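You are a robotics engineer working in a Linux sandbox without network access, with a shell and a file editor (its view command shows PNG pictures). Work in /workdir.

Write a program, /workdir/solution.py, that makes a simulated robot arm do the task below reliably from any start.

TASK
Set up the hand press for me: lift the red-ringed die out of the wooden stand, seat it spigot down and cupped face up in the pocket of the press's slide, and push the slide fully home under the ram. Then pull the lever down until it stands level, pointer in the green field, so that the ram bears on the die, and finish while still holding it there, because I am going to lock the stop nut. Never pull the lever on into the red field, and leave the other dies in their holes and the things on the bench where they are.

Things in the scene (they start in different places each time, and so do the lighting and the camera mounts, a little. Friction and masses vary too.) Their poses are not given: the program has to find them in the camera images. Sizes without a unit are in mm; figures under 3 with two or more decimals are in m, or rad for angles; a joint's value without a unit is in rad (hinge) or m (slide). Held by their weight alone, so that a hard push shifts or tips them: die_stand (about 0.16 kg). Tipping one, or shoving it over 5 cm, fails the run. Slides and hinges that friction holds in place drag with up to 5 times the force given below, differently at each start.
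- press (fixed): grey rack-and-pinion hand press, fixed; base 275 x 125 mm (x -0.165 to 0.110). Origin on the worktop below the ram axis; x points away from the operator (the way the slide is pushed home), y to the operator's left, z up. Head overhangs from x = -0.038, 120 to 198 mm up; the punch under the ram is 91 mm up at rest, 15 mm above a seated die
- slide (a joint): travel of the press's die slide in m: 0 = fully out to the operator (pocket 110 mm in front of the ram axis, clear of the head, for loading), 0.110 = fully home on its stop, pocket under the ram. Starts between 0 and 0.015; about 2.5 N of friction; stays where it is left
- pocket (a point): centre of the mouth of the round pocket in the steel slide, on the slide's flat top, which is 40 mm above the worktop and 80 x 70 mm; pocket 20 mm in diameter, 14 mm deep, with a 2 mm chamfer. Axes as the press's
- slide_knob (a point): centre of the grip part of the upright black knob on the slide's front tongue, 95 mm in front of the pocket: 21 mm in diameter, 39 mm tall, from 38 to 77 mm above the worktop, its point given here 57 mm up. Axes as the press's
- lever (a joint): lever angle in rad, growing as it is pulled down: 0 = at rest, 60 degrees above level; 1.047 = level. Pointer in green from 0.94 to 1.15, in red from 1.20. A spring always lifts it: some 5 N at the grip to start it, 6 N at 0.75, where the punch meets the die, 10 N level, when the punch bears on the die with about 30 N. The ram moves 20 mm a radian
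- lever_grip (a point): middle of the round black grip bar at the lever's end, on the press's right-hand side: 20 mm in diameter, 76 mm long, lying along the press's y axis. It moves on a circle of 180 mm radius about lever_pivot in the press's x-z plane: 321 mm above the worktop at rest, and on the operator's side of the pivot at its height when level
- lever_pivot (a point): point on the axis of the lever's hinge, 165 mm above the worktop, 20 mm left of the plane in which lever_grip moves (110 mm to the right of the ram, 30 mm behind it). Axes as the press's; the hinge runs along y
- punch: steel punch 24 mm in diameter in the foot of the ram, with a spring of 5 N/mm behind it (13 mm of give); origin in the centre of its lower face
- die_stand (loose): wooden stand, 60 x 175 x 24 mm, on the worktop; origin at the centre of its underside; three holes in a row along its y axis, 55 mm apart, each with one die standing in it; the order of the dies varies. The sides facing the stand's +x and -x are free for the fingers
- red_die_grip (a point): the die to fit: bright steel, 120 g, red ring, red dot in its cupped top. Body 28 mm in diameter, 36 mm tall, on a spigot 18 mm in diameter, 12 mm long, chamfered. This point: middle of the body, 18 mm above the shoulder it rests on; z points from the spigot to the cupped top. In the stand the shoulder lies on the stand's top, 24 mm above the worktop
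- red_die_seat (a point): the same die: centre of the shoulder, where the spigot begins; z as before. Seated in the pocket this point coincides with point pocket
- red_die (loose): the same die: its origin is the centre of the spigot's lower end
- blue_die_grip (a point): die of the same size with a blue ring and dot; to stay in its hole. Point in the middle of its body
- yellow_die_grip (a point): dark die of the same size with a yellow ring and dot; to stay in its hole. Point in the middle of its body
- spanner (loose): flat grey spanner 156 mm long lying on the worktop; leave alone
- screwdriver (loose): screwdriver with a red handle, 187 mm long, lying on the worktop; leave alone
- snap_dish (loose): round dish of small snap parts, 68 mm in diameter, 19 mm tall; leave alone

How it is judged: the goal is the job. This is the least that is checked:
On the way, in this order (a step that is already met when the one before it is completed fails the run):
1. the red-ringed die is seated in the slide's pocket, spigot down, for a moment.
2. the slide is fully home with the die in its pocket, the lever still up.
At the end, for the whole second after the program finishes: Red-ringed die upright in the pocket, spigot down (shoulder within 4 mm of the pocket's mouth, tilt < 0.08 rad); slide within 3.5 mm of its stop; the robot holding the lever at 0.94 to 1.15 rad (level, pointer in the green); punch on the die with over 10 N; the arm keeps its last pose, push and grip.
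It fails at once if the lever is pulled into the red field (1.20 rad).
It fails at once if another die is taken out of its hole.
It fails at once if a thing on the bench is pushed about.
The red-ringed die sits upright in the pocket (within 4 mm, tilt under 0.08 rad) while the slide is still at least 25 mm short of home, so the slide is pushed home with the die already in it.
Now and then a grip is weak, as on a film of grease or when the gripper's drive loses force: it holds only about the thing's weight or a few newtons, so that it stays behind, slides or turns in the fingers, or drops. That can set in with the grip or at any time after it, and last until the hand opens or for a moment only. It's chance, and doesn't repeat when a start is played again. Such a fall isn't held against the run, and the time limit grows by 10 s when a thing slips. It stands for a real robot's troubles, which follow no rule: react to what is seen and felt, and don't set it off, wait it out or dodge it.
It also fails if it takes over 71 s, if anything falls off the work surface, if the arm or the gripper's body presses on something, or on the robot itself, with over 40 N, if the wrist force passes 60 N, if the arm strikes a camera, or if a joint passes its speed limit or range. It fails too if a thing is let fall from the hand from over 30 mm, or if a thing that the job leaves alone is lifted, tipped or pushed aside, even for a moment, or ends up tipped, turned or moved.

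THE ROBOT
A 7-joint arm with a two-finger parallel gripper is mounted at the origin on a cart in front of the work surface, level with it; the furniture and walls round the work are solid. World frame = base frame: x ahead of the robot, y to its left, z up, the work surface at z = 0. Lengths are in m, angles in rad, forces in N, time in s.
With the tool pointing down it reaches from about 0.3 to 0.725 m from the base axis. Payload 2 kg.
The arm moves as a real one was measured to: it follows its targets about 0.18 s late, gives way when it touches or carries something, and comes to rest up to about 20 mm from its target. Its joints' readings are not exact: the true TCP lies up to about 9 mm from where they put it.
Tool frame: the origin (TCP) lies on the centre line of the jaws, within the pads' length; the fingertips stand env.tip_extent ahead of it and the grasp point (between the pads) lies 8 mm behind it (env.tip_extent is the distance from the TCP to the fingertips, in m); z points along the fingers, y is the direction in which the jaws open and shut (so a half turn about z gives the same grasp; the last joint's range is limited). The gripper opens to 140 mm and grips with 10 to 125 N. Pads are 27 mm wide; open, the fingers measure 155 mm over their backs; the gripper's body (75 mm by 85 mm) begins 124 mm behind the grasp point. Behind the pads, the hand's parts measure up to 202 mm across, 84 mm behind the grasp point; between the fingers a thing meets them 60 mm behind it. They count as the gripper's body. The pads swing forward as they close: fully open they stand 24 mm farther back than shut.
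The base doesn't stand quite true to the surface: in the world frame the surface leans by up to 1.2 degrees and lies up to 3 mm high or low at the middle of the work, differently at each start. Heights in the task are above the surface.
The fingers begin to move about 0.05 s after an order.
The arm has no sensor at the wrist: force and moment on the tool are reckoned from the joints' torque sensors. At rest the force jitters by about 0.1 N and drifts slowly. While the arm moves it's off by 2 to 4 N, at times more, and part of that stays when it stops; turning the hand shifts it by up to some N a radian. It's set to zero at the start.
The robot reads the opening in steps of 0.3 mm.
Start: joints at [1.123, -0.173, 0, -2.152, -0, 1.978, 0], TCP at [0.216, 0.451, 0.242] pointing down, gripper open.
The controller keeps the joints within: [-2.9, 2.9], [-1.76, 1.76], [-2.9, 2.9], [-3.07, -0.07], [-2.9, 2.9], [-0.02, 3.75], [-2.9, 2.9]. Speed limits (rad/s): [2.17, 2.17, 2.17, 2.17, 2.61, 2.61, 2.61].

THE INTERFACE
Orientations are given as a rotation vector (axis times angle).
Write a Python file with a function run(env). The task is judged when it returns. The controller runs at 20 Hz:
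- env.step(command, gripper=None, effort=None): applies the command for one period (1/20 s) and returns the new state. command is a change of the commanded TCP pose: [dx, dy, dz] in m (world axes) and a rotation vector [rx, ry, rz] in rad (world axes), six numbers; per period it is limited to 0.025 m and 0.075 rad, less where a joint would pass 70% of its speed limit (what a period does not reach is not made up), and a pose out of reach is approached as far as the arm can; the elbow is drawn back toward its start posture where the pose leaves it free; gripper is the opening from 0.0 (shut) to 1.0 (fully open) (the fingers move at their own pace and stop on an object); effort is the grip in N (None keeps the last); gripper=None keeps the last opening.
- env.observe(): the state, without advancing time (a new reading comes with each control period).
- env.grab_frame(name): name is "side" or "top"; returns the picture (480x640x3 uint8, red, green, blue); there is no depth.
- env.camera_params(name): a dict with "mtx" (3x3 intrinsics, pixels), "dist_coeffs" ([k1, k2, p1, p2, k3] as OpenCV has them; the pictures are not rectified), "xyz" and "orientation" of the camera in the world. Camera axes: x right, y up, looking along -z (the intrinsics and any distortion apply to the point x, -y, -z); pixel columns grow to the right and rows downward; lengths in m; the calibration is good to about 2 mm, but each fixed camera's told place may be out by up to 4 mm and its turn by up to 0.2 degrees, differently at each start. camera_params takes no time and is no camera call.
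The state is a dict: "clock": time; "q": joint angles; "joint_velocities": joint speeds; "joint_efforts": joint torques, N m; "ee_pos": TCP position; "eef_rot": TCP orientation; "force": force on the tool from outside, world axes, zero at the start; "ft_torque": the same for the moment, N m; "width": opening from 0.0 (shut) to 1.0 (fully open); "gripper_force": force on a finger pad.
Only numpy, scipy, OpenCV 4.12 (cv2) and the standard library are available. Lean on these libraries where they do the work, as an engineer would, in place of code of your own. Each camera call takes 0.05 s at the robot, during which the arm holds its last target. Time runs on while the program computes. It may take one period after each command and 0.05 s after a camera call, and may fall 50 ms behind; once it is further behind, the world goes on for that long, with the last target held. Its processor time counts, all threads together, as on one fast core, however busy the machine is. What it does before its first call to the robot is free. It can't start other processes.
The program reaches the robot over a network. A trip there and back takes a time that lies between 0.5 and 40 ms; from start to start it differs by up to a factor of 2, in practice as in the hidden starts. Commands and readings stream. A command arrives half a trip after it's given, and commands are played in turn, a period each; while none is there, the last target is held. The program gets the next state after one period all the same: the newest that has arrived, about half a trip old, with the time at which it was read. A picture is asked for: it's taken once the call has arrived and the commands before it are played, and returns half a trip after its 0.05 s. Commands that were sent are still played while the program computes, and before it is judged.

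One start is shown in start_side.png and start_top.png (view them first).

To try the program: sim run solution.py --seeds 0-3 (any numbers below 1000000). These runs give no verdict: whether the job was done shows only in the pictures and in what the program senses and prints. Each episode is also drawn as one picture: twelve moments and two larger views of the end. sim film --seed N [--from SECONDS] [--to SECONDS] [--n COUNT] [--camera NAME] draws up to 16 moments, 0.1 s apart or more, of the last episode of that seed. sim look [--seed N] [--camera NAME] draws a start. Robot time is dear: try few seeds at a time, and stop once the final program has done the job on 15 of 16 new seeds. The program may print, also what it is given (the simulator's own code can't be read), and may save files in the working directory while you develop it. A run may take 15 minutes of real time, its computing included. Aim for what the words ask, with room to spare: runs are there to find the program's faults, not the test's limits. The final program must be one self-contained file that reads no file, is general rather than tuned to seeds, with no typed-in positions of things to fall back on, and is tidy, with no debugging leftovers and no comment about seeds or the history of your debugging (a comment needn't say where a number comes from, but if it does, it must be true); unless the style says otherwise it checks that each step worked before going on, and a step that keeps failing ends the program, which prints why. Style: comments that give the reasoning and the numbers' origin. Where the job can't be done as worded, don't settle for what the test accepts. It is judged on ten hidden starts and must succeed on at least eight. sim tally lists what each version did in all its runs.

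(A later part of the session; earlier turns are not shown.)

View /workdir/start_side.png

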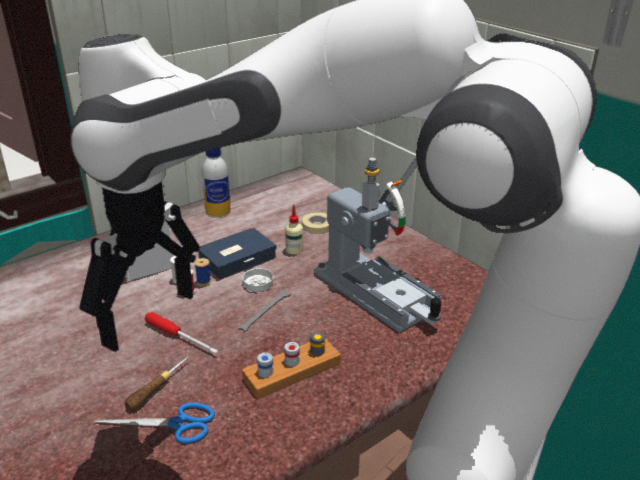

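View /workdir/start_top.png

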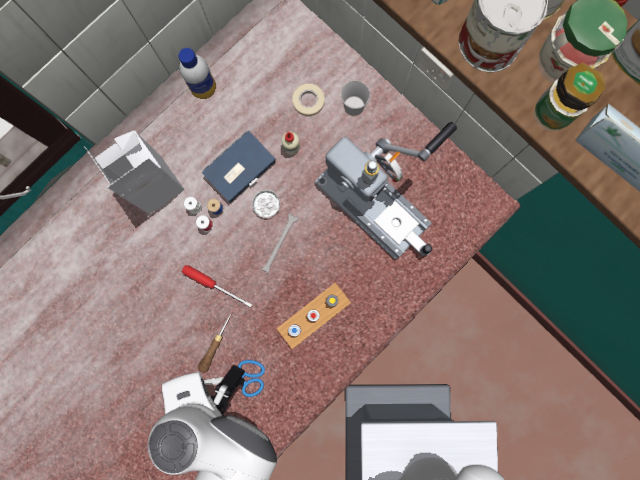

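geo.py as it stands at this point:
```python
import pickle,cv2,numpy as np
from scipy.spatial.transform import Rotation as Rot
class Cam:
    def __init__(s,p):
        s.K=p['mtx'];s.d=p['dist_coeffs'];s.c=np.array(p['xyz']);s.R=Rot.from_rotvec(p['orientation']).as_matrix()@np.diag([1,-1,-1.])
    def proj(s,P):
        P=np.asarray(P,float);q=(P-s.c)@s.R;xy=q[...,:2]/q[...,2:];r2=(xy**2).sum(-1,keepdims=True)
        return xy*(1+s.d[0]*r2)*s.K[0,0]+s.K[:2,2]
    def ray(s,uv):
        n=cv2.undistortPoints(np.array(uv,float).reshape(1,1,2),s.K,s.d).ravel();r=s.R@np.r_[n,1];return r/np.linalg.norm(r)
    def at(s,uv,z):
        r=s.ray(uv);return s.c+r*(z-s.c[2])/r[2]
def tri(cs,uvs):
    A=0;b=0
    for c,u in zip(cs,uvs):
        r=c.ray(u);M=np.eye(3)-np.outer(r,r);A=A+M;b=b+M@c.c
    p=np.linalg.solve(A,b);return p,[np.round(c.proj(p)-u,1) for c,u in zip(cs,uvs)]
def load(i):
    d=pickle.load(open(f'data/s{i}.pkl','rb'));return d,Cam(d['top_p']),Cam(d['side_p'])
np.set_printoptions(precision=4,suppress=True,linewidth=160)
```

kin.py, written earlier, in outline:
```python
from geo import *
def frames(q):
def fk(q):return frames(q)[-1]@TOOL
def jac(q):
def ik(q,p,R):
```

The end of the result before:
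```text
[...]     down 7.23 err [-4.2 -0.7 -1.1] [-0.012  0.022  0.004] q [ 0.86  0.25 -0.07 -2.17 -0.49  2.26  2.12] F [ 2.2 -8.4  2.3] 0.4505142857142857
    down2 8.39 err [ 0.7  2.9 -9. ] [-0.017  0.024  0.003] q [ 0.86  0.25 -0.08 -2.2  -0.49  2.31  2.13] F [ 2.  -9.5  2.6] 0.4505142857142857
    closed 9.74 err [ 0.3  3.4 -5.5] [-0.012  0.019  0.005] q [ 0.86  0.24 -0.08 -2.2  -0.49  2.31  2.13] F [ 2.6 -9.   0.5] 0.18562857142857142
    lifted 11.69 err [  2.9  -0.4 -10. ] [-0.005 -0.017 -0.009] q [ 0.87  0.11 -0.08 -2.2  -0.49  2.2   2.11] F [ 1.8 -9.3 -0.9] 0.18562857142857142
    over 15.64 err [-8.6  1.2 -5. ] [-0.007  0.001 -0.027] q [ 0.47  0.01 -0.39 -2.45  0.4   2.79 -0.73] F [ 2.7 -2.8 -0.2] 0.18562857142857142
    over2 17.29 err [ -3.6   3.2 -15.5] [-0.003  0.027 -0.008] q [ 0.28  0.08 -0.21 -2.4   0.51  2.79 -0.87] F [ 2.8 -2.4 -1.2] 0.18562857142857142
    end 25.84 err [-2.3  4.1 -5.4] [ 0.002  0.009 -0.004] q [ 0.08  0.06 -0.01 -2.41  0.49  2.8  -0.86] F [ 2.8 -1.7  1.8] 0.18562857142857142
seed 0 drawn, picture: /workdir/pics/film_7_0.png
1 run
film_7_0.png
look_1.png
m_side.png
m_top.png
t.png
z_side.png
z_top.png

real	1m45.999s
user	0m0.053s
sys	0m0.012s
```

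```bash
cd /workdir; cat > v7.py <<'E'
from geo import *
D=pickle.load(open('data/exp.pkl','rb'));T=Cam(D['top_p']);S=Cam(D['side_p'])
rows=[]
for n,s,t,sd in D['pics']:
    if n not in('fixed','down2','closed','lifted','over2'):continue
    r=[]
    for c,im in((T,t),(S,sd)):
        u,v=c.proj(s['ee_pos']);M=np.array([[5,0,220-5*u],[0,5,280-5*v]]);o=cv2.warpAffine(im[...,::-1].copy(),M,(440,480),flags=cv2.INTER_CUBIC);cv2.circle(o,(220,280),3,(0,255,0),-1);r.append(o)
    rows.append(np.vstack(r))
cv2.imwrite('pics/t.png',np.hstack(rows))
L=D['log']
for i in list(range(0,130,3))+list(range(290,len(L),2)):
    p,R,s=L[i];print(i,round(s['clock'],2),np.round(p*1e3,1),np.round(s['ee_pos']*1e3,1),np.round(s['force'],1),np.round(s['q'][[0,2]],2))
E
python3 v7.py
```

View /workdir/pics/t.png

View /workdir/pics/film_7_0.png

```text
0 0.18 [216.4 450.2 239.6] [216.3 450.3 239.7] [ 0.  -0.1  0.1] [ 1.12 -0.  ]
3 0.33 [218.7 448.7 238.2] [216.3 450.3 239.7] [-0.2 -0.7 -0.3] [ 1.12 -0.  ]
6 0.48 [223.6 445.4 235. ] [216.3 450.  239.5] [-0.3 -0.2 -1.3] [ 1.12 -0.  ]
9 0.63 [231.1 440.4 230.2] [217.3 448.6 237.2] [-0.1  0.2  0.1] [ 1.12 -0.  ]
12 0.78 [240.9 433.8 223.8] [223.3 445.8 232.3] [-1.3  2.1  0.5] [ 1.11 -0.  ]
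15 0.93 [252.9 425.9 216.1] [233.6 440.6 225.3] [-0.2 -0.1 -0.7] [ 1.1 -0. ]
18 1.08 [266.6 416.7 207.2] [246.  433.6 217. ] [ 0.1 -0.1 -0.5] [ 1.08 -0.  ]
21 1.23 [281.9 406.5 197.4] [260.1 424.6 208. ] [ 1.3 -1.1 -0.8] [ 1.07 -0.  ]
24 1.38 [298.3 395.6 186.8] [275.3 413.7 198.9] [ 2.9  0.9 -1.6] [1.04 0.  ]
27 1.53 [315.3 384.2 175.8] [290.6 401.1 190.1] [ 0.8 -1.6 -0.1] [1.02 0.01]
30 1.68 [332.7 372.6 164.6] [306.4 387.9 181.3] [ 2.4 -2.8  0.8] [0.99 0.01]
33 1.83 [349.9 361.1 153.5] [322.9 375.2 171. ] [ 2.9 -2.5  0.4] [0.96 0.02]
36 1.98 [366.5 350.  142.8] [339.6 362.8 159.3] [ 4.7 -3.8 -0.1] [0.93 0.02]
39 2.13 [382.2 339.5 132.7] [354.4 349.8 146.4] [ 4.7 -4.1 -0. ] [0.91 0.02]
42 2.28 [396.5 330.  123.5] [367.2 337.3 134.6] [ 4.6 -3.8  0.6] [0.89 0.02]
45 2.43 [409.1 321.6 115.3] [380.5 328.2 125.2] [ 3.3 -6.3  2.1] [0.87 0.01]
48 2.58 [419.6 314.5 108.5] [393.9 321.  116.7] [ 4.7 -6.6  1.2] [0.86 0.  ]
51 2.73 [427.9 309.  103.2] [405.9 315.  108.6] [ 3.5 -8.9  0.8] [ 0.85 -0.01]
54 2.88 [433.7 305.1  99.4] [415.7 310.4 101.7] [ 4.  -8.2  1.5] [ 0.85 -0.03]
57 3.03 [436.9 303.   97.4] [423.1 307.3  96.6] [ 4.2 -8.3  0.9] [ 0.85 -0.04]
60 3.18 [437.5 302.6  97. ] [427.6 305.3  93.5] [ 2.7 -9.8  1.7] [ 0.85 -0.04]
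63 3.33 [437.5 302.6  97. ] [429.5 304.7  92.4] [ 2.1 -8.8  2. ] [ 0.85 -0.05]
66 3.48 [437.5 302.6  97. ] [430.  304.8  92.7] [ 0.9 -8.7  2.4] [ 0.85 -0.05]
69 3.63 [437.5 302.6  97. ] [430.1 304.9  92.9] [ 0.9 -8.8  1.6] [ 0.85 -0.05]
72 3.78 [437.5 302.6  97. ] [430.1 304.9  92.9] [ 0.9 -8.8  1.5] [ 0.85 -0.05]
75 3.93 [437.5 302.6  97. ] [430.3 304.8  92.9] [ 0.8 -8.8  1.6] [ 0.85 -0.05]
78 4.23 [440.7 301.7  98.9] [430.4 304.5  92.9] [ 1.3 -8.6  1.6] [ 0.85 -0.05]
81 4.38 [443.7 300.9 100.6] [431.9 303.6  94.2] [ 0.8 -9.5 -0. ] [ 0.85 -0.05]
84 4.53 [445.8 300.7 101.5] [434.9 302.6  96.3] [ 2.3 -9.8  2.3] [ 0.85 -0.05]
87 4.68 [446.5 300.8 101.5] [437.6 302.   97.6] [ 1.4 -9.1  1.2] [ 0.85 -0.05]
90 4.83 [446.2 301.1 101.2] [439.  302.1  97.9] [ 1.9 -9.3  1.1] [ 0.85 -0.05]
93 4.98 [445.5 301.3 100.9] [439.4 302.2  97.3] [ 1.5 -9.4  0.7] [ 0.85 -0.05]
96 5.13 [444.6 301.5 100.8] [439.2 302.1  96.9] [ 1.7 -9.6  1.2] [ 0.85 -0.05]
99 5.28 [443.8 301.7 100.9] [439.2 302.1  96.9] [ 1.6 -9.8  1.4] [ 0.85 -0.05]
102 5.43 [443.  301.9 100.9] [439.1 302.3  96.9] [  1.8 -10.1   1.4] [ 0.85 -0.05]
105 5.58 [442.4 302.  101. ] [438.8 302.8  96.9] [  2.  -10.    1.2] [ 0.85 -0.05]
108 5.88 [442.4 302.   98.2] [438.4 303.3  96.9] [ 2.5 -9.7  1.2] [ 0.85 -0.05]
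111 6.03 [442.4 302.   90.7] [438.3 303.3  96.6] [ 2.5 -9.   1.3] [ 0.85 -0.05]
114 6.18 [442.4 302.   79.9] [437.5 302.   93.3] [ 3.5 -9.   2. ] [ 0.85 -0.05]
117 6.33 [442.4 302.   68.2] [436.7 300.3  85.6] [ 3.3 -8.5  2.2] [ 0.85 -0.05]
120 6.48 [442.4 302.   58.3] [437.2 300.9  74.2] [ 2.7 -9.3  3. ] [ 0.85 -0.05]
123 6.63 [442.4 302.   52.2] [437.8 301.3  62.3] [ 2.5 -8.7  2.1] [ 0.85 -0.06]
126 6.78 [442.4 302.   51. ] [438.1 301.2  53.5] [ 1.2 -9.7  1.9] [ 0.85 -0.06]
129 6.93 [442.4 302.   51. ] [438.  301.1  49.8] [ 2.4 -8.3  2.4] [ 0.85 -0.06]
290 15.59 [593.8  56.  118. ] [585.2  57.2 113. ] [ 2.2 -3.  -0.1] [ 0.47 -0.4 ]
292 15.84 [595.1  55.8 115.8] [585.2  57.1 112.9] [ 2.5 -2.5 -0.2] [ 0.44 -0.37]
294 15.94 [597.7  55.5 111.3] [585.2  57.2 112.9] [ 2.8 -1.7  0. ] [ 0.44 -0.36]
296 16.04 [600.3  55.1 106.9] [585.7  57.8 111.8] [ 2.7 -2.4  0.7] [ 0.43 -0.35]
298 16.14 [602.7  54.5 102.9] [587.   57.7 108.8] [ 1.7 -1.8  0.6] [ 0.42 -0.34]
300 16.24 [604.6  54.1 100. ] [588.7  56.8 104.4] [ 2.1 -1.3  1.9] [ 0.4  -0.33]
302 16.34 [606.   53.9  98.4] [590.7  55.7  99.7] [ 1.2 -2.2  1.7] [ 0.39 -0.31]
304 16.44 [606.8  54.1  98.3] [592.6  54.9  95.6] [ 3.4 -1.  -0.2] [ 0.37 -0.3 ]
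306 16.54 [607.   54.4  99.2] [594.2  54.7  93. ] [ 3.6 -0.9 -0. ] [ 0.36 -0.29]
308 16.64 [606.8  54.8 100.8] [595.3  55.1  92. ] [ 1.7 -0.3 -0.4] [ 0.34 -0.27]
310 16.74 [606.3  55.  102.6] [596.1  55.9  92.4] [ 1.7 -0.6 -0.5] [ 0.33 -0.26]
312 16.84 [605.6  55.  104.2] [596.6  56.4  92.9] [ 2.6 -1.4 -0.5] [ 0.32 -0.25]
314 16.94 [604.8  54.8 105.7] [596.9  56.8  93.1] [ 2.9 -2.4 -0.7] [ 0.31 -0.24]
316 17.04 [603.9  54.5 107.2] [596.8  56.9  93. ] [ 2.6 -2.4  0.1] [ 0.3  -0.23]
318 17.14 [603.   54.3 108.7] [597.   56.9  93.2] [ 2.5 -2.1  0. ] [ 0.3  -0.22]
320 17.24 [602.   54.  110.1] [597.5  56.9  94.3] [ 1.8 -2.6 -0.5] [ 0.29 -0.21]
322 17.49 [602.5  53.9 110.6] [599.4  57.3  99.1] [ 1.7 -4.2 -1.3] [ 0.27 -0.2 ]
324 17.59 [603.5  53.9 110.6] [599.8  57.5 100.1] [ 1.  -2.7 -2.6] [ 0.27 -0.19]
326 17.69 [604.5  53.9 110.6] [599.9  57.6 100.3] [ 0.7 -2.5 -2.8] [ 0.26 -0.19]
328 17.79 [605.5  53.9 110.6] [599.8  57.8 100.2] [ 0.7 -1.8 -2.2] [ 0.26 -0.18]
330 17.89 [606.5  53.9 110.6] [599.8  57.8 100.2] [ 1.  -1.5 -2.3] [ 0.25 -0.18]
332 17.99 [607.5  53.9 110.6] [599.8  57.8 100.1] [ 1.2 -1.7 -1.7] [ 0.24 -0.17]
334 18.09 [608.5  53.9 110.6] [599.8  57.8 100.1] [ 1.4 -1.6 -1.4] [ 0.24 -0.16]
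336 18.19 [609.5  53.9 110.6] [599.8  57.9 100. ] [ 1.5 -1.6 -1.8] [ 0.23 -0.16]
338 18.29 [610.5  53.9 110.6] [599.8  57.9 100. ] [ 1.7 -1.8 -1.8] [ 0.22 -0.15]
340 18.39 [611.5  53.9 110.6] [600.   58.  100.2] [ 1.6 -2.5 -1.5] [ 0.22 -0.14]
342 18.49 [611.5  53.9 110.6] [600.5  58.1 100.6] [ 2.4 -2.1 -0.2] [ 0.21 -0.14]
344 18.59 [611.5  53.9 110.6] [601.2  58.2 101.3] [ 2.5 -2.   0.1] [ 0.2  -0.13]
346 18.69 [611.5  53.9 110.6] [601.6  58.2 101.6] [ 1.7 -1.4 -0.5] [ 0.2  -0.13]
348 18.79 [611.5  53.9 110.6] [601.7  58.3 101.7] [ 1.6 -1.4 -0.9] [ 0.19 -0.12]
350 18.89 [610.5  53.9 110.6] [601.7  58.4 101.7] [ 2.1 -2.  -0.8] [ 0.19 -0.12]
352 18.99 [609.5  53.9 110.6] [601.7  58.5 101.7] [ 2.2 -2.2 -1.1] [ 0.18 -0.11]
354 19.09 [608.5  53.9 110.6] [601.7  58.6 101.7] [ 2.6 -2.5 -0.8] [ 0.18 -0.11]
356 19.19 [607.5  53.9 110.6] [601.7  58.7 101.7] [ 2.1 -1.8 -0.9] [ 0.17 -0.1 ]
358 19.29 [606.5  53.9 110.6] [601.6  58.8 101.6] [ 2.4 -1.6 -1. ] [ 0.17 -0.1 ]
360 19.39 [605.5  53.9 110.6] [601.6  58.9 101.6] [ 2.  -2.  -1.2] [ 0.16 -0.09]
362 19.49 [604.5  53.9 110.6] [601.6  59.  101.6] [ 2.4 -1.9 -1. ] [ 0.16 -0.09]
364 19.59 [603.5  53.9 110.6] [601.6  59.2 101.6] [ 2.8 -1.3 -0.7] [ 0.16 -0.08]
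366 19.69 [602.5  53.9 110.6] [601.6  59.2 101.6] [ 2.8 -1.4 -0.1] [ 0.15 -0.08]
368 19.79 [601.5  53.9 110.6] [601.6  59.3 101.6] [ 2.7 -1.3 -0.1] [ 0.15 -0.08]
370 19.89 [601.5  53.9 110.6] [601.5  59.4 101.6] [ 2.7 -1.3 -0.1] [ 0.15 -0.07]
372 19.99 [601.5  53.9 110.6] [601.3  59.5 101.4] [ 2.8 -1.2  0.6] [ 0.14 -0.07]
374 20.09 [601.5  53.9 110.6] [601.1  59.6 101.2] [ 2.9 -0.4  0.3] [ 0.14 -0.07]
376 20.19 [601.5  53.9 110.6] [601.   59.6 101.1] [ 2.9 -0.6  0.5] [ 0.14 -0.07]
378 20.29 [601.5  54.9 110.6] [601.   59.6 101.1] [ 2.7 -0.8  0.2] [ 0.13 -0.06]
380 20.39 [601.5  55.9 110.6] [601.   59.7 101.1] [ 3.  -1.2  0.6] [ 0.13 -0.06]
382 20.49 [601.5  56.9 110.6] [601.1  60.3 101.2] [ 3.8 -1.6 -0.4] [ 0.13 -0.06]
384 20.59 [601.5  57.9 110.6] [601.1  61.3 101.2] [ 3.7 -1.2 -0.2] [ 0.13 -0.05]
386 20.69 [601.5  58.9 110.6] [601.1  62.4 101.2] [ 3.4 -1.7 -0.5] [ 0.13 -0.05]
388 20.79 [601.5  59.9 110.6] [601.   63.6 101.3] [ 2.9 -1.3  0.9] [ 0.13 -0.05]
390 20.89 [601.5  60.9 110.6] [601.   64.6 101.3] [ 1.9 -2.1  0.1] [ 0.13 -0.05]
392 20.99 [601.5  61.9 110.6] [601.   65.5 101.3] [ 2.1 -2.1  0.5] [ 0.12 -0.04]
394 21.09 [601.5  62.9 110.6] [601.   66.4 101.3] [ 2.4 -2.3  0.2] [ 0.12 -0.04]
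396 21.19 [601.5  63.9 110.6] [600.9  67.4 101.3] [ 2.2 -1.8  1. ] [ 0.12 -0.04]
398 21.29 [601.5  63.9 110.6] [600.9  68.3 101.4] [ 2.  -1.   0.4] [ 0.12 -0.04]
400 21.39 [601.5  63.9 110.6] [600.9  69.3 101.4] [ 2.1 -1.6  1.6] [ 0.12 -0.03]
402 21.49 [601.5  63.9 110.6] [600.9  69.9 101.4] [ 2.2 -0.4  0.1] [ 0.12 -0.03]
404 21.59 [601.5  63.9 110.6] [600.9  70.  101.4] [ 2.6 -0.7 -0.2] [ 0.12 -0.03]
406 21.69 [601.5  62.9 110.6] [600.9  69.8 101.4] [ 2.4 -0.6 -0.4] [ 0.12 -0.03]
408 21.79 [601.5  61.9 110.6] [600.9  69.5 101.4] [ 2.8  0.2 -0.2] [ 0.12 -0.03]
410 21.89 [601.5  60.9 110.6] [601.   69.  101.4] [ 2.9 -1.1  0.2] [ 0.11 -0.03]
412 21.99 [601.5  59.9 110.6] [601.1  68.  101.4] [ 1.9 -0.5  0.3] [ 0.11 -0.03]
414 22.09 [601.5  58.9 110.6] [601.2  66.8 101.4] [ 2.  -0.7  0.3] [ 0.11 -0.03]
416 22.19 [601.5  57.9 110.6] [601.3  65.7 101.4] [ 2.7 -0.8 -0.4] [ 0.11 -0.02]
418 22.29 [601.5  56.9 110.6] [601.4  64.6 101.4] [ 2.2 -0.3 -0. ] [ 0.11 -0.02]
420 22.39 [601.5  55.9 110.6] [601.5  63.6 101.4] [ 2.5 -0.1  0.1] [ 0.1  -0.02]
422 22.49 [601.5  54.9 110.6] [601.6  62.6 101.4] [ 2.6 -0.4 -0.1] [ 0.1  -0.02]
424 22.59 [601.5  53.9 110.6] [601.7  61.6 101.4] [ 2.4 -1.2 -0. ] [ 0.1  -0.02]
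426 22.69 [601.5  53.9 110.6] [601.9  60.6 101.4] [ 2.7 -1.3 -0.9] [ 0.1  -0.02]
428 22.79 [601.5  53.9 110.6] [601.9  59.6 101.4] [ 3.4 -0.4 -0.4] [ 0.09 -0.02]
430 22.89 [601.5  53.9 110.6] [602.   59.1 101.3] [3.  0.3 0.2] [ 0.09 -0.02]
432 22.99 [601.5  53.9 110.6] [602.   59.1 101.4] [ 2.9 -0.4  0.4] [ 0.09 -0.02]
434 23.09 [601.5  53.9 111.6] [602.   59.3 101.4] [ 3.  -1.2  0.5] [ 0.09 -0.02]
436 23.19 [601.5  53.9 112.6] [602.   59.4 101.4] [ 2.3 -0.7 -0.1] [ 0.09 -0.02]
438 23.29 [601.5  53.9 113.6] [602.   59.5 101.5] [ 2.3 -0.4 -0.1] [ 0.09 -0.02]
440 23.39 [601.5  53.9 114.6] [602.2  59.4 102. ] [ 2.1 -1.  -0.3] [ 0.09 -0.02]
442 23.49 [601.5  53.9 115.6] [602.6  59.3 103. ] [ 2.4 -0.3  0.4] [ 0.09 -0.02]
444 23.59 [601.5  53.9 116.6] [603.   59.1 104.2] [ 3.4 -2.6 -0.5] [ 0.09 -0.02]
446 23.69 [601.5  53.9 117.6] [603.5  58.9 105.4] [ 1.  -2.8  1. ] [ 0.09 -0.02]
448 23.79 [601.5  53.9 118.6] [603.9  58.6 106.5] [ 2.3 -1.9 -0.4] [ 0.09 -0.01]
450 23.89 [601.5  53.9 119.6] [604.3  58.4 107.6] [ 2.4 -1.9 -1.4] [ 0.09 -0.01]
452 23.99 [601.5  53.9 120.6] [604.7  58.2 108.6] [ 2.1 -1.4 -2. ] [ 0.08 -0.01]
454 24.09 [601.5  53.9 120.6] [605.1  58.  109.6] [ 3.4 -2.3 -2.2] [ 0.08 -0.01]
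456 24.19 [601.5  53.9 120.6] [605.4  57.8 110.6] [ 3.1 -2.1 -0.4] [ 0.08 -0.01]
458 24.29 [601.5  53.9 120.6] [605.7  57.8 111.2] [ 3.4 -2.3 -0.4] [ 0.08 -0.01]
460 24.39 [601.5  53.9 120.6] [605.7  57.8 111.3] [ 3.5 -2.6  0. ] [ 0.08 -0.01]
462 24.49 [601.5  53.9 119.6] [605.7  57.8 111.3] [ 3.2 -2.5  0. ] [ 0.08 -0.01]
464 24.59 [601.5  53.9 118.6] [605.6  57.8 111.3] [ 3.4 -2.2  0.3] [ 0.08 -0.01]
466 24.69 [601.5  53.9 117.6] [605.3  57.8 111. ] [ 2.1 -1.6  0.5] [ 0.08 -0.01]
468 24.79 [601.5  53.9 116.6] [604.7  57.8 110.4] [ 1.6 -0.9  0.5] [ 0.08 -0.01]
470 24.89 [601.5  53.9 115.6] [604.   57.8 109.7] [ 1.3 -1.4 -0.2] [ 0.08 -0.01]
472 24.99 [601.5  53.9 114.6] [603.3  57.8 109.1] [ 3.1 -2.   0.1] [ 0.08 -0.01]
474 25.09 [601.5  53.9 113.6] [602.7  57.9 108.5] [ 2.8 -1.7 -0.4] [ 0.08 -0.01]
476 25.19 [601.5  53.9 112.6] [602.   57.9 107.8] [ 2.8 -1.3 -1. ] [ 0.08 -0.01]
478 25.29 [601.5  53.9 111.6] [601.4  57.9 107.3] [ 2.5 -1.7  0.2] [ 0.08 -0.01]
480 25.39 [601.5  53.9 110.6] [600.8  57.9 106.7] [ 3.8 -1.8  0.3] [ 0.08 -0.01]
482 25.49 [601.5  53.9 110.6] [600.1  57.9 106.1] [ 3.1 -1.5  1.4] [ 0.08 -0.01]
484 25.59 [601.5  53.9 110.6] [599.5  57.9 105.5] [ 3.1 -1.9  1. ] [ 0.08 -0.01]
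486 25.69 [601.5  53.9 110.6] [599.2  58.  105.3] [ 3.  -1.9  1.4] [ 0.08 -0.01]
488 25.79 [601.5  53.9 110.6] [599.2  58.  105.2] [ 2.9 -1.8  1.9] [ 0.08 -0.01]
```

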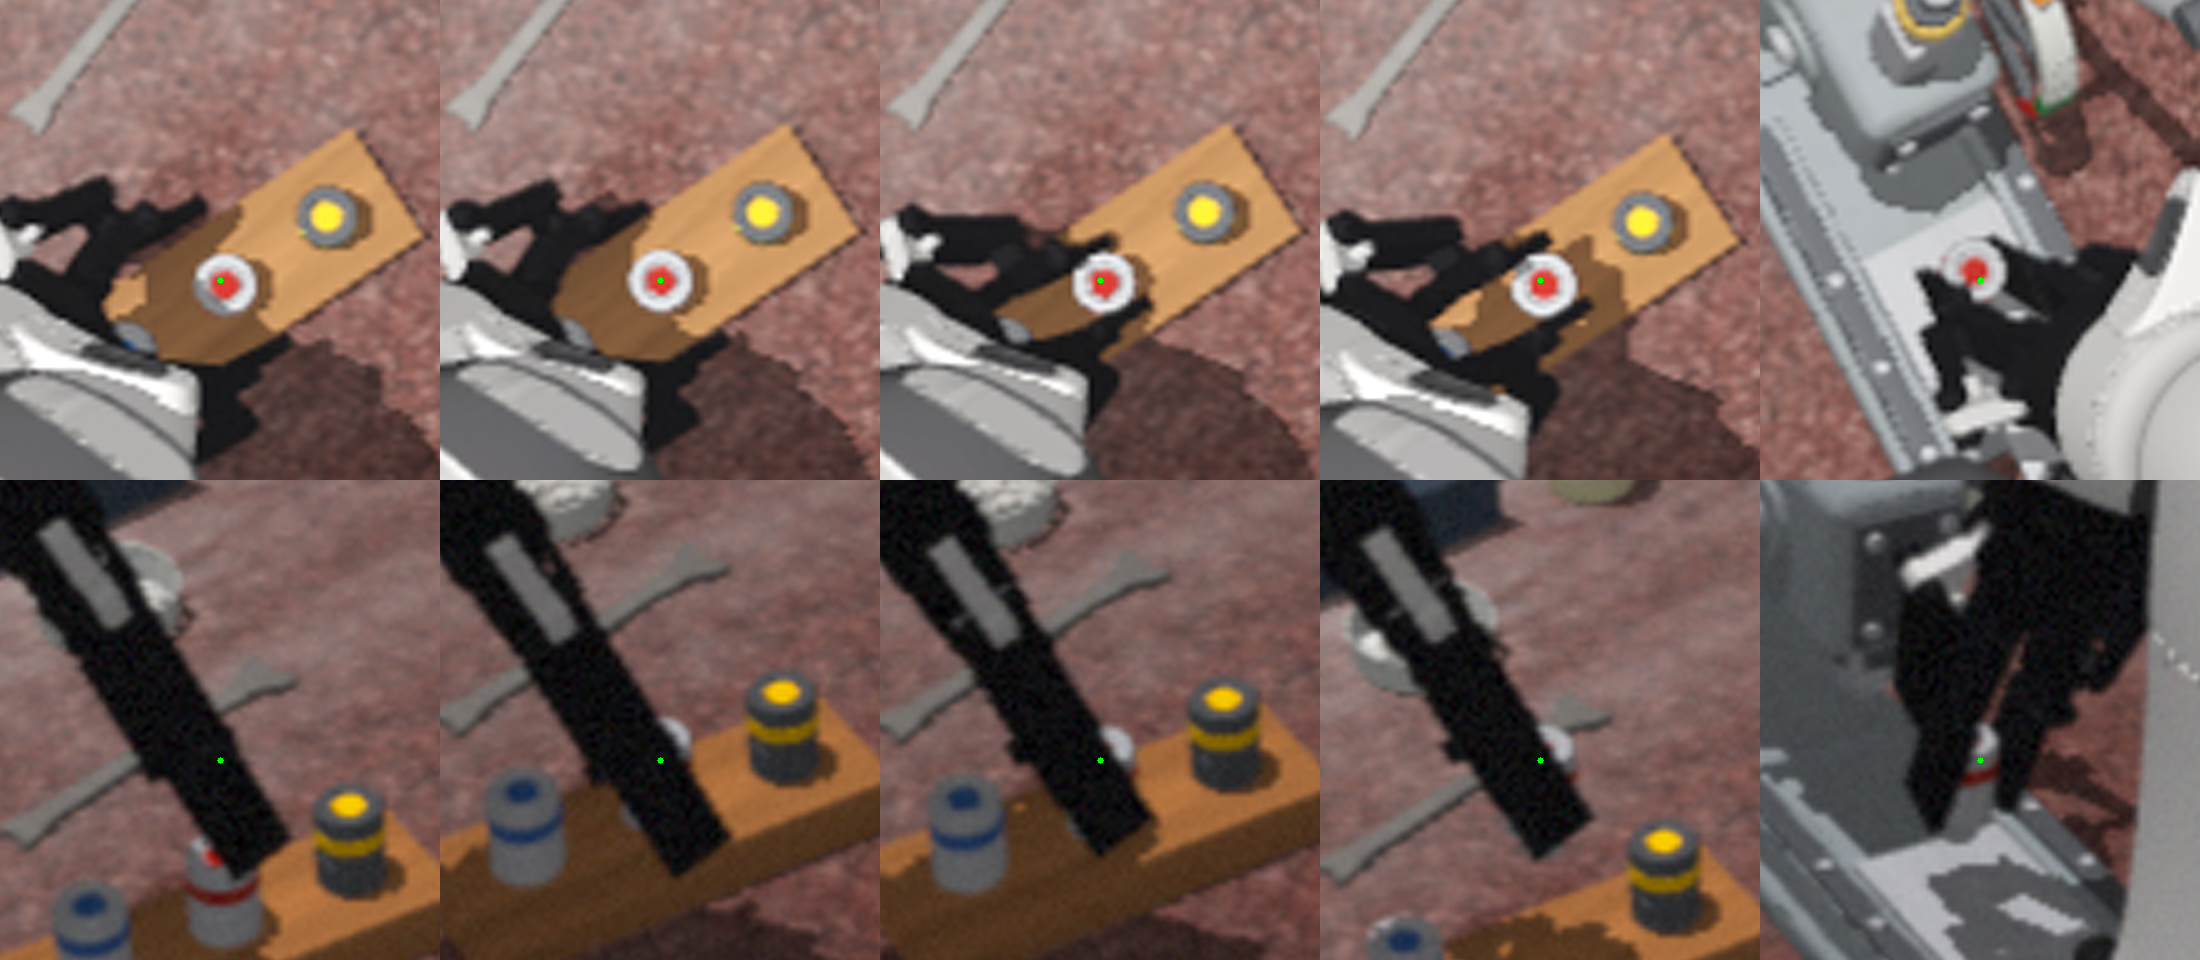

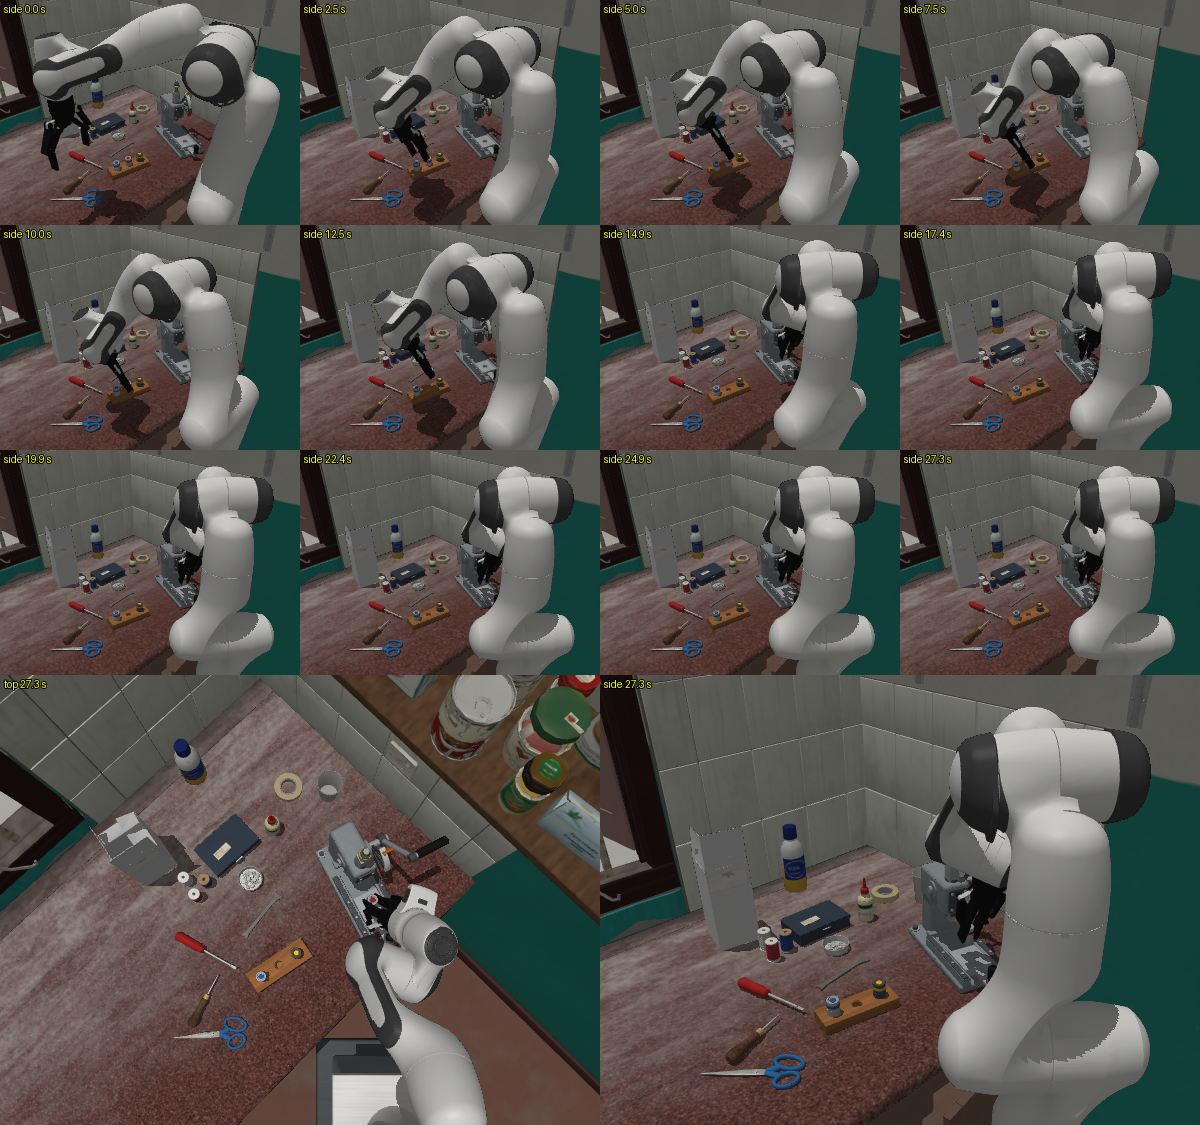

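```bash
cd /workdir; cat > v8.py <<'E'
from geo import *
import itertools
D=pickle.load(open('data/exp.pkl','rb'));T=Cam(D['top_p']);S=Cam(D['side_p'])
rows=[]
for n,s,t,sd in D['pics']:
    if n not in('fixed','down2','lifted','over2'):continue
    r=[];R=Rot.from_rotvec(s['eef_rot']).as_matrix();w=s['width']*.07
    for c,im in((T,t),(S,sd)):
        u,v=c.proj(s['ee_pos']);M=np.array([[8,0,280-8*u],[0,8,330-8*v]]);o=cv2.warpAffine((255*(im[...,::-1]/255)**.55).astype('u1'),M,(560,600),flags=cv2.INTER_CUBIC)
        for sg in(1,-1):
            P=np.array(list(itertools.product((-.0135,.0135),(sg*w,sg*(w+.008)),(.011,-.055))))@R.T+s['ee_pos']
            h=cv2.convexHull((c.proj(P)*8+M[:,2]).astype('i4'));cv2.polylines(o,[h],True,(0,255,0))
        r.append(o);print(n,np.percentile(im.max(2)[int(v)-30:int(v)+30,int(u)-30:int(u)+30],[2,5,10,20,30,50]))
    rows.append(np.vstack(r))
cv2.imwrite('pics/t.png',np.hstack(rows))
E
python3 v8.py
cat > k2.py <<'E'
from kin import *
r=np.radians
def ik0(q,p,R):
    q=q.copy();idx=[0,1,3,4,5,6]
    for _ in range(300):
        T=fk(q);e=np.r_[p-T[:3,3],Rot.from_matrix(R@T[:3,:3].T).as_rotvec()];e*=min(1,.05/(np.linalg.norm(e)+1e-9))
        J=jac(q)[:,idx];q[idx]+=J.T@np.linalg.solve(J@J.T+1e-5*np.eye(6),e)
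    return q
n=np.array([-.71,.70,0]);p0=np.array([.664,-.232,0])
def lev(L,side):
    z=np.array([np.sin(L),0,-np.cos(L)]);y=-np.array([np.cos(L),0,np.sin(L)]);x=np.cross(y,z)
    z=np.cos(side)*z-np.sin(side)*np.array([0,1,0]);return np.c_[np.cross(y,z),y,z]
if __name__=='__main__':
  for yaw,o in((22,[.70,.10,0]),(22,[.63,.08,0]),(48,[.70,.16,0]),(48,[.63,.08,0])):
    print(yaw,o);Rp=Rot.from_euler('z',r(yaw)).as_matrix();o=np.array(o)
    q=ik0(np.array([0.08,0.06,0,-2.41,0.49,2.8,-0.86]),o+Rp@[-.11,0,.06],ori(r(yaw),r(22)));print(' place',q)
    for x in(-.24,-.11):q=ik0(q,o+Rp@[x,0,.06],Rp@lev(r(22),0));print(' push',q)
    for a,L in((60,40),(30,50),(0,60),(0,50)):
        q=ik0(q,o+Rp@[.03-.18*np.cos(r(a)),-.13,.165+.18*np.sin(r(a))],Rp@lev(r(L),r(15)));F=frames(q);print('  lever',a,q,F[6][:3,3],(F[6][:3,3]-p0)@n)
E
python3 k2.py
```

View /workdir/pics/t.png

```text
fixed [ 26.  27.  30.  78. 109. 138.]
fixed [ 10.  13.  16.  21.  66. 116.]
down2 [ 26.  27.  31.  80. 112. 142.]
down2 [ 9.  13.  15.9 21.  68.  84. ]
lifted [ 26.  27.  30.  72.  92. 140.]
lifted [ 11.  14.  17.  29.  95. 121.]
over2 [ 27.  29.  31.  41. 102. 130.]
over2 [ 8. 11. 14. 18. 24. 72.]
22 [0.7, 0.1, 0]
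 place [ 0.1088  0.1557  0.     -2.4259  0.4982  2.927  -0.7446]
 push [ 0.0601 -0.1372  0.     -2.784   0.7507  2.9659  0.5261]
 push [ 0.1088  0.1557  0.     -2.4259  0.4982  2.927   0.8262]
  lever 60 [-0.0617 -0.1459  0.     -2.3026  0.1384  2.8916  1.0999] [ 0.4645 -0.0405  0.5724] 0.27572050359703276
  lever 30 [ 0.0148 -0.1819  0.     -2.4287  1.7962  3.1153 -0.4597] [ 0.3659 -0.0803  0.466 ] 0.3178423797396003
  lever 0 [-0.1865 -0.0823  0.     -2.5678  2.5828  2.6847 -1.3408] [ 0.3131 -0.1017  0.3291] 0.34039403634972654
  lever 0 [-0.096  -0.0615  0.     -2.4408  2.4387  2.9673 -1.1788] [ 0.3435 -0.0894  0.376 ] 0.32739391983367416
22 [0.63, 0.08, 0]
 place [ 0.1056 -0.0087  0.     -2.6415  0.6442  2.9693 -0.896 ]
 push [ 0.0108 -0.3463  0.     -2.9882  0.78    2.9461  0.4521]
 push [ 0.1056 -0.0087  0.     -2.6415  0.6442  2.9693  0.6748]
  lever 60 [-0.1017 -0.3531  0.     -2.5061  0.2393  2.8817  0.9729] [ 0.3945 -0.0605  0.5724] 0.31142050359703277
  lever 30 [-0.0444 -0.4044  0.     -2.656   1.6935  3.0691 -0.394 ] [ 0.2959 -0.1003  0.466 ] 0.3535423797396002
  lever 0 [-0.2817 -0.2678  0.     -2.777   2.4448  2.632  -1.2711] [ 0.2431 -0.1217  0.3291] 0.37609403634972655
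  lever 0 [-0.1651 -0.2578  0.     -2.6653  2.3173  2.9143 -1.1066] [ 0.2735 -0.1094  0.376 ] 0.36309391983367434
48 [0.7, 0.16, 0]
 place [ 0.0545  0.263   0.     -2.209   0.6237  2.672  -1.3159]
 push [-0.1358  0.0716  0.     -2.4573  0.7094  2.646  -0.014 ]
 push [ 0.0545  0.263   0.     -2.209   0.6237  2.672   0.2549]
  lever 60 [-0.039   0.0783  0.     -1.9672  0.6797  2.6227  0.2905] [ 0.5499 -0.0695  0.5724] 0.19474296457416704
  lever 30 [-0.1516  0.0405  0.     -2.1827  1.3331  2.6295 -0.3861] [ 0.4787 -0.1486  0.466 ] 0.1899446873458429
  lever 0 [-0.2738  0.1973  0.     -2.2524  1.8119  2.4287 -0.9332] [ 0.4406 -0.1909  0.3291] 0.18737573481374042
  lever 0 [-0.1898  0.1636  0.     -2.22    1.5944  2.6182 -0.7156] [ 0.4626 -0.1665  0.376 ] 0.18885663188568955
48 [0.63, 0.08, 0]
 place [-0.0974  0.1063  0.     -2.4147  0.6995  2.6543 -1.5381]
 push [-0.3535 -0.0433  0.     -2.5841  0.7041  2.5742 -0.2153]
 push [-0.0974  0.1063  0.     -2.4147  0.6995  2.6543  0.0327]
  lever 60 [-0.2007 -0.0918  0.     -2.1445  0.7821  2.5318  0.0815] [ 0.4799 -0.1495  0.5724] 0.18844296457416698
  lever 30 [-0.369  -0.088   0.     -2.3202  1.2796  2.4657 -0.4818] [ 0.4087 -0.2286  0.466 ] 0.18364468734584283
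  lever 0 [-0.5062  0.113   0.     -2.3702  1.6404  2.2802 -0.9479] [ 0.3706 -0.2709  0.3291] 0.1810757348137404
  lever 0 [-0.4122  0.0551  0.     -2.3569  1.4795  2.4688 -0.7748] [ 0.3926 -0.2465  0.376 ] 0.1825566318856895
```

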